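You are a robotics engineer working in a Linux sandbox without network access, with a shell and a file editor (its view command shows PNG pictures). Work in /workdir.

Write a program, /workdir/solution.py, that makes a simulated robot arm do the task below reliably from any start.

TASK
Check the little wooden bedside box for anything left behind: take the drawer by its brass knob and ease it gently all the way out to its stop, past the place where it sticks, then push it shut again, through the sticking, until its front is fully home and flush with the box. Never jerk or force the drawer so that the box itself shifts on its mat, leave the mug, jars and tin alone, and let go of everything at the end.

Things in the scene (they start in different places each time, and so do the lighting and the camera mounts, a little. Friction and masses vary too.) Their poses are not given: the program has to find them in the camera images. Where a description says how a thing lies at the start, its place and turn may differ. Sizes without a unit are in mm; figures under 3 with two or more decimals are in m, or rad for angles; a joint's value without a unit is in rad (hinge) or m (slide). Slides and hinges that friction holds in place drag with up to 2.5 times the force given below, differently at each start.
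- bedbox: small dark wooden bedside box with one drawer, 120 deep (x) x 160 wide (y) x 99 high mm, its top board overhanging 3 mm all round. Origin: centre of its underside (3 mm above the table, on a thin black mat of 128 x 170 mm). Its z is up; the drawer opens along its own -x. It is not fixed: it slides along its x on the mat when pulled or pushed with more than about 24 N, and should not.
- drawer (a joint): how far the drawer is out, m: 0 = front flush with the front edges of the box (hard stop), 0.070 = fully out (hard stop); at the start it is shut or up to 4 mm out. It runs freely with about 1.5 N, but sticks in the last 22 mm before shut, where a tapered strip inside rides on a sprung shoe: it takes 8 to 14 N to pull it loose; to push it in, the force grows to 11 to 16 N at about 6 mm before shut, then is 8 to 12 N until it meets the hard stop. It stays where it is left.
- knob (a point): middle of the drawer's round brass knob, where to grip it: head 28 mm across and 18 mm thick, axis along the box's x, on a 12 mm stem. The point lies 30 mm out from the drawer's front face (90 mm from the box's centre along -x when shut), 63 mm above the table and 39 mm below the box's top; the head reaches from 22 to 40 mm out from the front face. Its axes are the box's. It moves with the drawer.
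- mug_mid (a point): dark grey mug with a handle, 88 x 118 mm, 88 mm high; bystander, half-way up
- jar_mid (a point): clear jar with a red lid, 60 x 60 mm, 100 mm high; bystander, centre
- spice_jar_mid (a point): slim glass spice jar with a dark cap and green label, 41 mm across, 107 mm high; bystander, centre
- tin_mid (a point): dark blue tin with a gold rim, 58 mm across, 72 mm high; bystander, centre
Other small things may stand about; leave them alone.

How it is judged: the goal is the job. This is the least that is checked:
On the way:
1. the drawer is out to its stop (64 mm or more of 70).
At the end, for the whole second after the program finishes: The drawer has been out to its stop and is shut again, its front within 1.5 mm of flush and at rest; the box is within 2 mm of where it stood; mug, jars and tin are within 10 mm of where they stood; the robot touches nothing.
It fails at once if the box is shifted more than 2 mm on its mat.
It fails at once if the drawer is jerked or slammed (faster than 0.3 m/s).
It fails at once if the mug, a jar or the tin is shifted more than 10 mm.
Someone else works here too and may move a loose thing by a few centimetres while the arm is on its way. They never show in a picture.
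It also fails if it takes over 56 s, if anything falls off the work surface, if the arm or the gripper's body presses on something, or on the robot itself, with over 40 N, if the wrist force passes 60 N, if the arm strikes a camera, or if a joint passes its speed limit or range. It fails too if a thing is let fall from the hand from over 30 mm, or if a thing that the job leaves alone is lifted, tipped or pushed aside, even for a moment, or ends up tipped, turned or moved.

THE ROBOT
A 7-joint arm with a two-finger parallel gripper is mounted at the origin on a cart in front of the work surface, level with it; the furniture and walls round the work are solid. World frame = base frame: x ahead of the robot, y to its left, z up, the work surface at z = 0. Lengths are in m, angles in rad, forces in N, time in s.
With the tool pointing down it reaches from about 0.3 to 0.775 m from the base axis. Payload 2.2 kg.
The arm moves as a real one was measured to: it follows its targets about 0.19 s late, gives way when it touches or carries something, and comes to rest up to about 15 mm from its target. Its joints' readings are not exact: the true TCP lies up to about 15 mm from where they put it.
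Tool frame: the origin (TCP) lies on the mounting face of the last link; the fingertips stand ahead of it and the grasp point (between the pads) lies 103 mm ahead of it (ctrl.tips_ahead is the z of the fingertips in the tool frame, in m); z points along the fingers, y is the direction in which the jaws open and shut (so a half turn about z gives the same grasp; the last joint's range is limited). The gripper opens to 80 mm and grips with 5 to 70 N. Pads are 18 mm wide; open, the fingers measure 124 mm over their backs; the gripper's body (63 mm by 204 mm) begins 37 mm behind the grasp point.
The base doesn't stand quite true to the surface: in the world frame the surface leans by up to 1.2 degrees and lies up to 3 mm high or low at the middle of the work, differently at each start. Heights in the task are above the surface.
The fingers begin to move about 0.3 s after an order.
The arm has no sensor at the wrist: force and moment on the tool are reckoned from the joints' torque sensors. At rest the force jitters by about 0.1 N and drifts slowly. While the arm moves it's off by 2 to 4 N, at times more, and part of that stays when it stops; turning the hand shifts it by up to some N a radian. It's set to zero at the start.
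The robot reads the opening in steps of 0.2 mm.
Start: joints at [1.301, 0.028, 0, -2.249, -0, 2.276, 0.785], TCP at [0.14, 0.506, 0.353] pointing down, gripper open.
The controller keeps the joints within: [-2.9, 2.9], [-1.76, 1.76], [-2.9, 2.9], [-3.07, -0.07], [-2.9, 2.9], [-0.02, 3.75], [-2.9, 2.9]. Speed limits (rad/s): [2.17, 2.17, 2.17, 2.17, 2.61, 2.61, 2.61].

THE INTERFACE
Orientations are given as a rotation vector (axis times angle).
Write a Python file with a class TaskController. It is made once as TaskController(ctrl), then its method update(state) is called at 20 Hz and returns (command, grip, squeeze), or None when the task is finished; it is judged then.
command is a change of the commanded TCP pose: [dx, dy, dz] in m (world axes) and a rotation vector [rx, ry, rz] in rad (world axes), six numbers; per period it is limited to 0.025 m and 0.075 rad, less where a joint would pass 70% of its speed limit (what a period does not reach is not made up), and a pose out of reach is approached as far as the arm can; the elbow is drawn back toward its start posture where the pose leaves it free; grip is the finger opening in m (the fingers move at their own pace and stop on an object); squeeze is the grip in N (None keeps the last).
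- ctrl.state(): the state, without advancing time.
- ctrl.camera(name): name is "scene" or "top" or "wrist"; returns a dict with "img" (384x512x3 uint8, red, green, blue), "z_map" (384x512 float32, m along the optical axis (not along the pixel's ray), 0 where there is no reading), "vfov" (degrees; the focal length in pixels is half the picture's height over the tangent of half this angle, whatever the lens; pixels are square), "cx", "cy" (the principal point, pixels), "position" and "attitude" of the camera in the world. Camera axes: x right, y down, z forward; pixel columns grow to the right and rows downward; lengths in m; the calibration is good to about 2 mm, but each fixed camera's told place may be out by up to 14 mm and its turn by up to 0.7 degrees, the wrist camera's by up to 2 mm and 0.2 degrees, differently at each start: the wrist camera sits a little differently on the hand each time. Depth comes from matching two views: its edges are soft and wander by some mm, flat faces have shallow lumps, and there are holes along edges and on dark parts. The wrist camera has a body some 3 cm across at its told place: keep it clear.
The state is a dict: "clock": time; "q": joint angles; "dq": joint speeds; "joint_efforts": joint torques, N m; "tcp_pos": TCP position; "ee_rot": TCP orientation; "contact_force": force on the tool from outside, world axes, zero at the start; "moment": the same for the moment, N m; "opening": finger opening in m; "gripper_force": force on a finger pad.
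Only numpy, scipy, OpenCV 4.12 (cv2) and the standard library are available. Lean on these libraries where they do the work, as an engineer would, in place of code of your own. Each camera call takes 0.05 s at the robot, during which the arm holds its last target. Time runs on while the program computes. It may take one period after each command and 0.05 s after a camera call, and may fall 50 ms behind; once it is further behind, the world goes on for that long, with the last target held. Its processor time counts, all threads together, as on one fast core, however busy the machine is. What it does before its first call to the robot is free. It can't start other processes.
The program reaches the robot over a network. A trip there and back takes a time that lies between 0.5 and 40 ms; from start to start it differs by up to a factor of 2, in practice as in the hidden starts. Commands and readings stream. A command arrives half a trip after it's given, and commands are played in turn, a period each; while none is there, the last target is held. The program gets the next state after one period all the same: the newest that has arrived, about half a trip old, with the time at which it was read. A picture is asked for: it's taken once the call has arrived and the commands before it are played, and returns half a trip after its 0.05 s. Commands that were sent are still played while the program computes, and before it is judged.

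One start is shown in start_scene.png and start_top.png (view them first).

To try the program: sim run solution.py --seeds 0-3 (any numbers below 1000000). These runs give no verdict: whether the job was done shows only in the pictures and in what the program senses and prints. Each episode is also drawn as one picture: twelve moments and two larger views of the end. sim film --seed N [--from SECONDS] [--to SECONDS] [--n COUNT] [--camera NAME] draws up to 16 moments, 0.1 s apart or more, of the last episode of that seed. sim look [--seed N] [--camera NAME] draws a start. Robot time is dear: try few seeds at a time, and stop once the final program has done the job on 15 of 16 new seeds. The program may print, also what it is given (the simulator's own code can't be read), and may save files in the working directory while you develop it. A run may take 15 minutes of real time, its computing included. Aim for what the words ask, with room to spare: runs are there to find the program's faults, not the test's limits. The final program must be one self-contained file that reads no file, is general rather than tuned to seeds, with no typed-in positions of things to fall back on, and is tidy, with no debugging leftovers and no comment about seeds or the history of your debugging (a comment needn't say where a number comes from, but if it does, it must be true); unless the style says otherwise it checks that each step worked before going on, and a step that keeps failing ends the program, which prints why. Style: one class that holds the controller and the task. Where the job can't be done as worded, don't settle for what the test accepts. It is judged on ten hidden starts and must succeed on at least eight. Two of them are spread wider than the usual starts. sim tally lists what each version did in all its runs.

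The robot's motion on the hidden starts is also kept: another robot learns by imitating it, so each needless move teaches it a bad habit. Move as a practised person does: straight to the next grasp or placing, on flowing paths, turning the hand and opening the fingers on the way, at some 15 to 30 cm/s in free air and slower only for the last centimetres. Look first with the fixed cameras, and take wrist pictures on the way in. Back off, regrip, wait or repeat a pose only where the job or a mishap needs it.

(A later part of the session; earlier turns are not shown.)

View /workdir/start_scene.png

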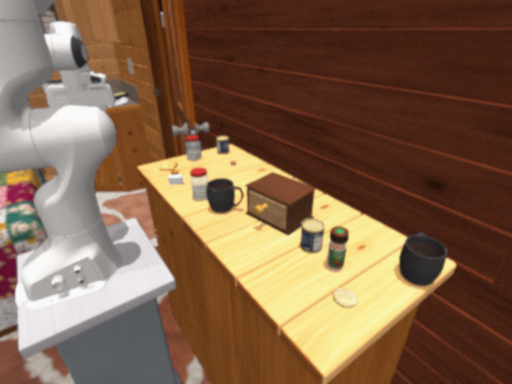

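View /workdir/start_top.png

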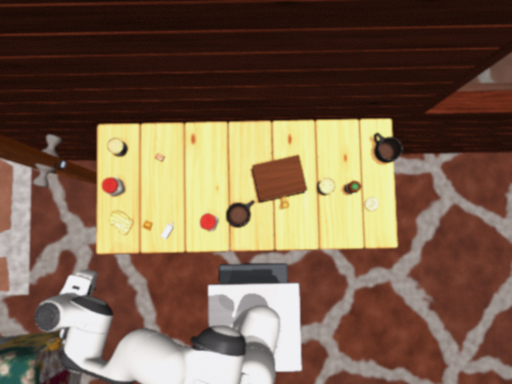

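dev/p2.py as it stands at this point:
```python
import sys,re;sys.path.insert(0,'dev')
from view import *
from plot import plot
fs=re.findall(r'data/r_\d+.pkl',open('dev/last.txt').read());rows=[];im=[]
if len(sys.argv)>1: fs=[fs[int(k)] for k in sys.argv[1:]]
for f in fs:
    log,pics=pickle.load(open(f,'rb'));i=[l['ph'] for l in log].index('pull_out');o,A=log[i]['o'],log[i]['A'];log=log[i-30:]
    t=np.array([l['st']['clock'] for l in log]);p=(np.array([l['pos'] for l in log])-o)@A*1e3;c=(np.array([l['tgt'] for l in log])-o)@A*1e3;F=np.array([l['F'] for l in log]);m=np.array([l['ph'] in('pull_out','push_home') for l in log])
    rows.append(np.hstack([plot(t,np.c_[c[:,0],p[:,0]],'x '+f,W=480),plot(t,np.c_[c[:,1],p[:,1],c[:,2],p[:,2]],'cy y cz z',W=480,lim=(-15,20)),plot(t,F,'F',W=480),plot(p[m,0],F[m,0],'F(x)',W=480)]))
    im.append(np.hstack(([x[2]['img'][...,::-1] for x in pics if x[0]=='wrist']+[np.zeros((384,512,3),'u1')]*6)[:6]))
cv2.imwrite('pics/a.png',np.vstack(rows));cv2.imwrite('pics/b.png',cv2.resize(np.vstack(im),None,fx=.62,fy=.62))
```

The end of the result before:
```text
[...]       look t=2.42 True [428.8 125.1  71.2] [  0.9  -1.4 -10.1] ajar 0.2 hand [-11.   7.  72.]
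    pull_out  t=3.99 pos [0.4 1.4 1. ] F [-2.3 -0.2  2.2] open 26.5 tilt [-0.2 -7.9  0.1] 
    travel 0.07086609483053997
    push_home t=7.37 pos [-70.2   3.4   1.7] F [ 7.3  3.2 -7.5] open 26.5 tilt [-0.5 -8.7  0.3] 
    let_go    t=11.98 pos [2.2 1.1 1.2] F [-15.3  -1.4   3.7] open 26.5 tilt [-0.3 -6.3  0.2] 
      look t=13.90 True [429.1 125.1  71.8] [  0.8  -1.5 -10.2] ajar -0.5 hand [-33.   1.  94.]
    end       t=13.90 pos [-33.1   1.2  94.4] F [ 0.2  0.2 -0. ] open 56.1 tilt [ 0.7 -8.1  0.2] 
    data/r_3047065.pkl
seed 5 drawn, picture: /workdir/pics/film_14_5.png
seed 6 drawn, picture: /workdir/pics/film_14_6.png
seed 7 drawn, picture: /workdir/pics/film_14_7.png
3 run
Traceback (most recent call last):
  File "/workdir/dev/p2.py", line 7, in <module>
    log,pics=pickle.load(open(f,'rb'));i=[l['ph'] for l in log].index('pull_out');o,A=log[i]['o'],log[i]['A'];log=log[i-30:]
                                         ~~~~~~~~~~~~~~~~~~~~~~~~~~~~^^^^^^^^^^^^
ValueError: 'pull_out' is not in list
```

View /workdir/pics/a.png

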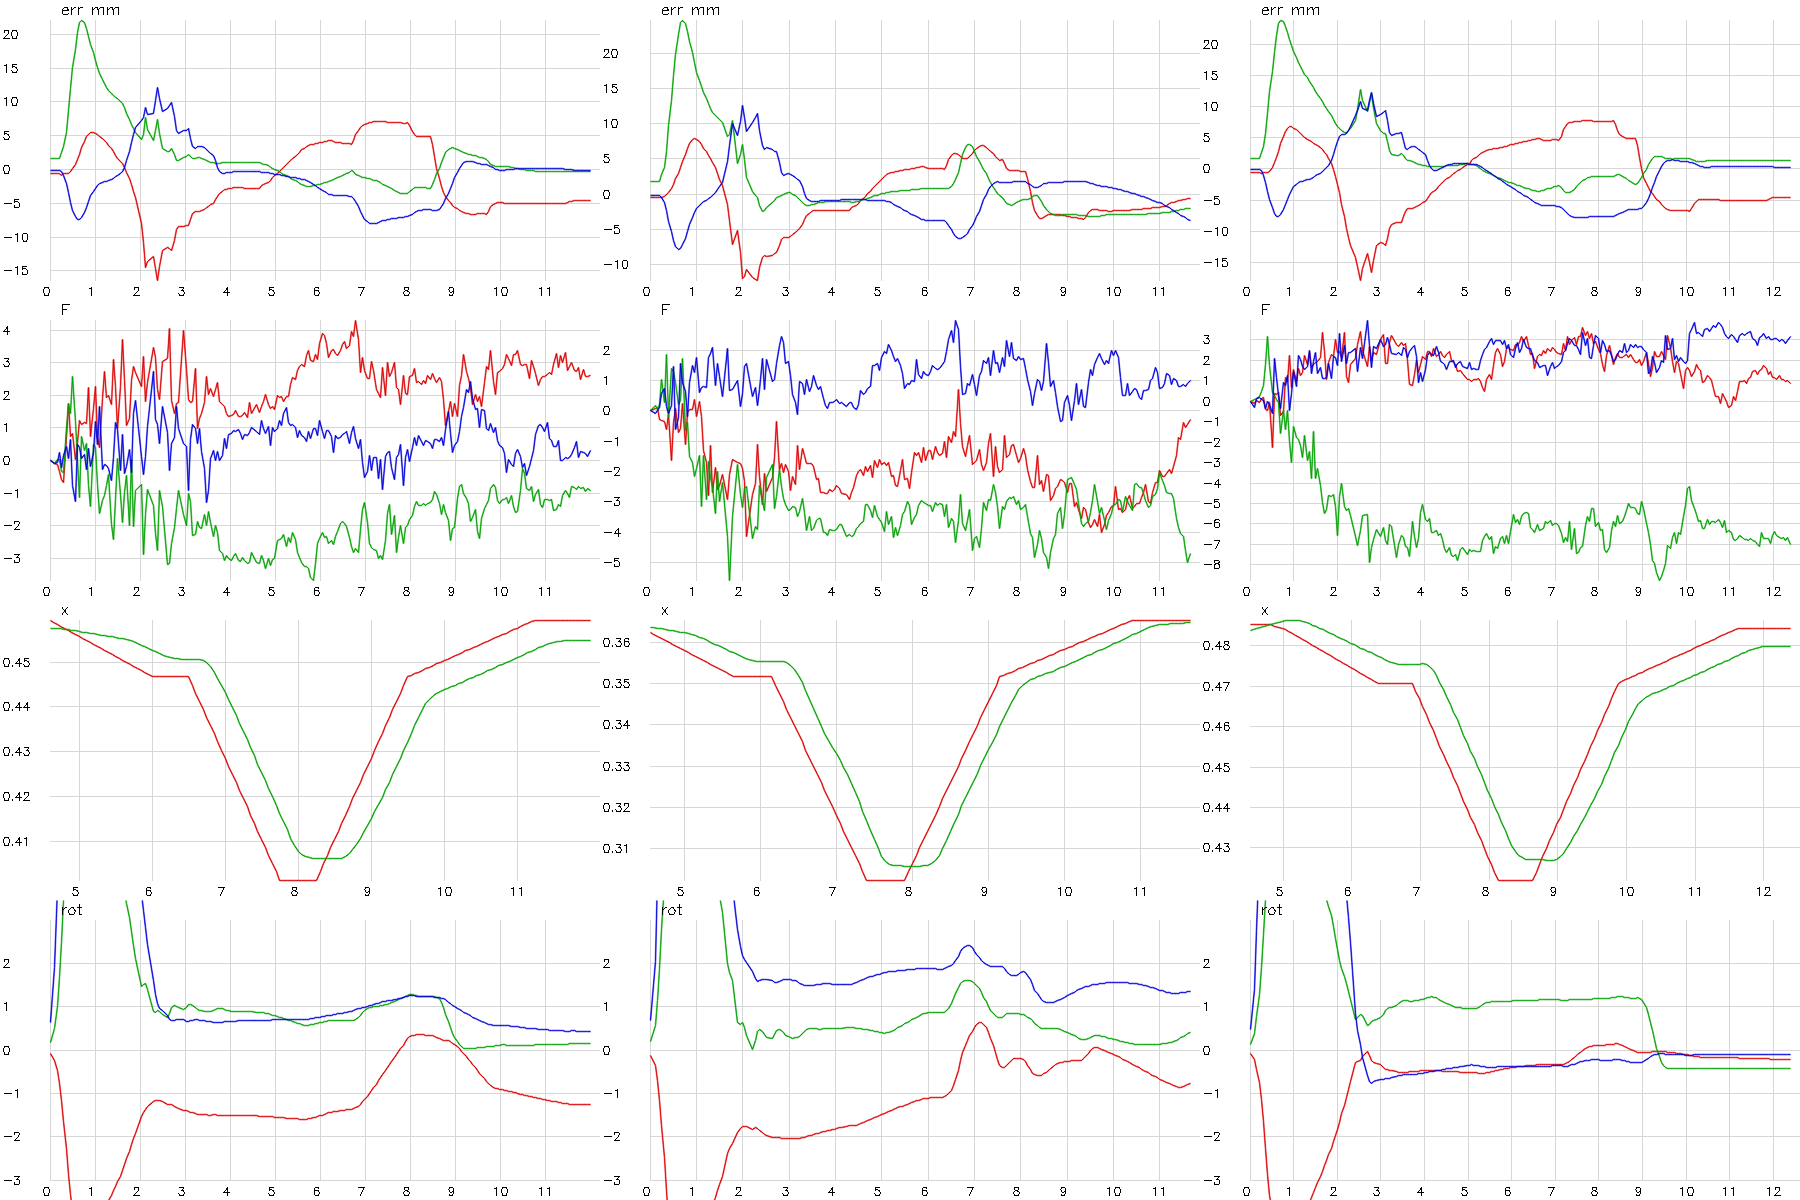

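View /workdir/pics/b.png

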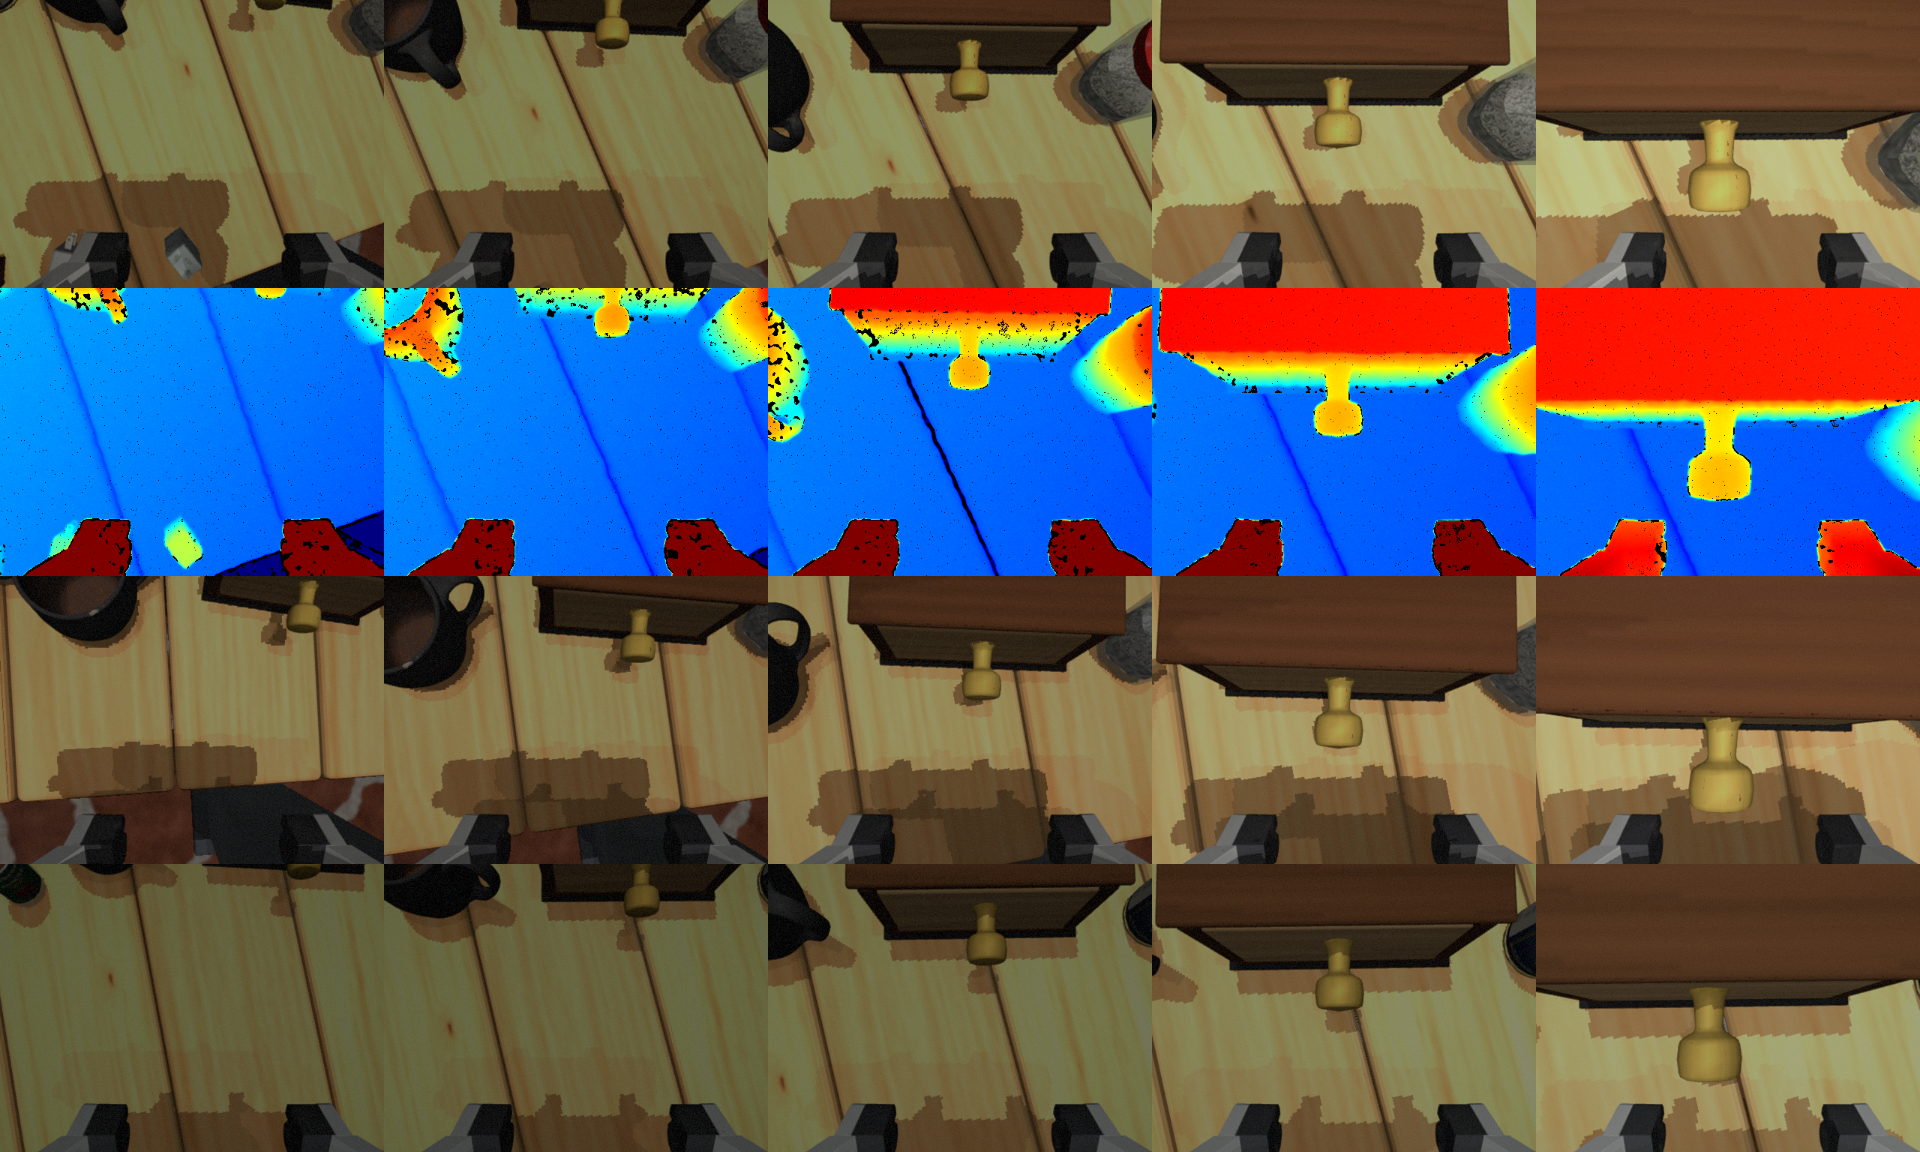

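```bash
cd /workdir; sed -i "s/i=\[l\['ph'\] for l in log\].index('pull_out')/i=sum(l['ph']=='take_knob' for l in log)/; s/log=log\[i-30:\]/log=log[pics[2][1]:]/" dev/p2.py; python3 dev/p2.py
```

View /workdir/pics/a.png

View /workdir/pics/b.png

```text
Traceback (most recent call last):
  File "/workdir/dev/p2.py", line 9, in <module>
    rows.append(np.hstack([plot(t,np.c_[c[:,0],p[:,0]],'x '+f,W=480),plot(t,np.c_[c[:,1],p[:,1],c[:,2],p[:,2]],'cy y cz z',W=480,lim=(-15,20)),plot(t,F,'F',W=480),plot(p[m,0],F[m,0],'F(x)',W=480)]))
                                                                                                                                                                   ~~~~^^^^^^^^^^^^^^^^^^^^^^^^^^^^
  File "/workdir/dev/plot.py", line 3, in plot
    Y=np.array(Y,float).reshape(len(x),-1);x=np.array(x);im=np.full((H,W,3),255,'u1');lo,hi=lim or (Y.min(),Y.max()+1e-9)
ValueError: cannot reshape array of size 0 into shape (0,newaxis)
```

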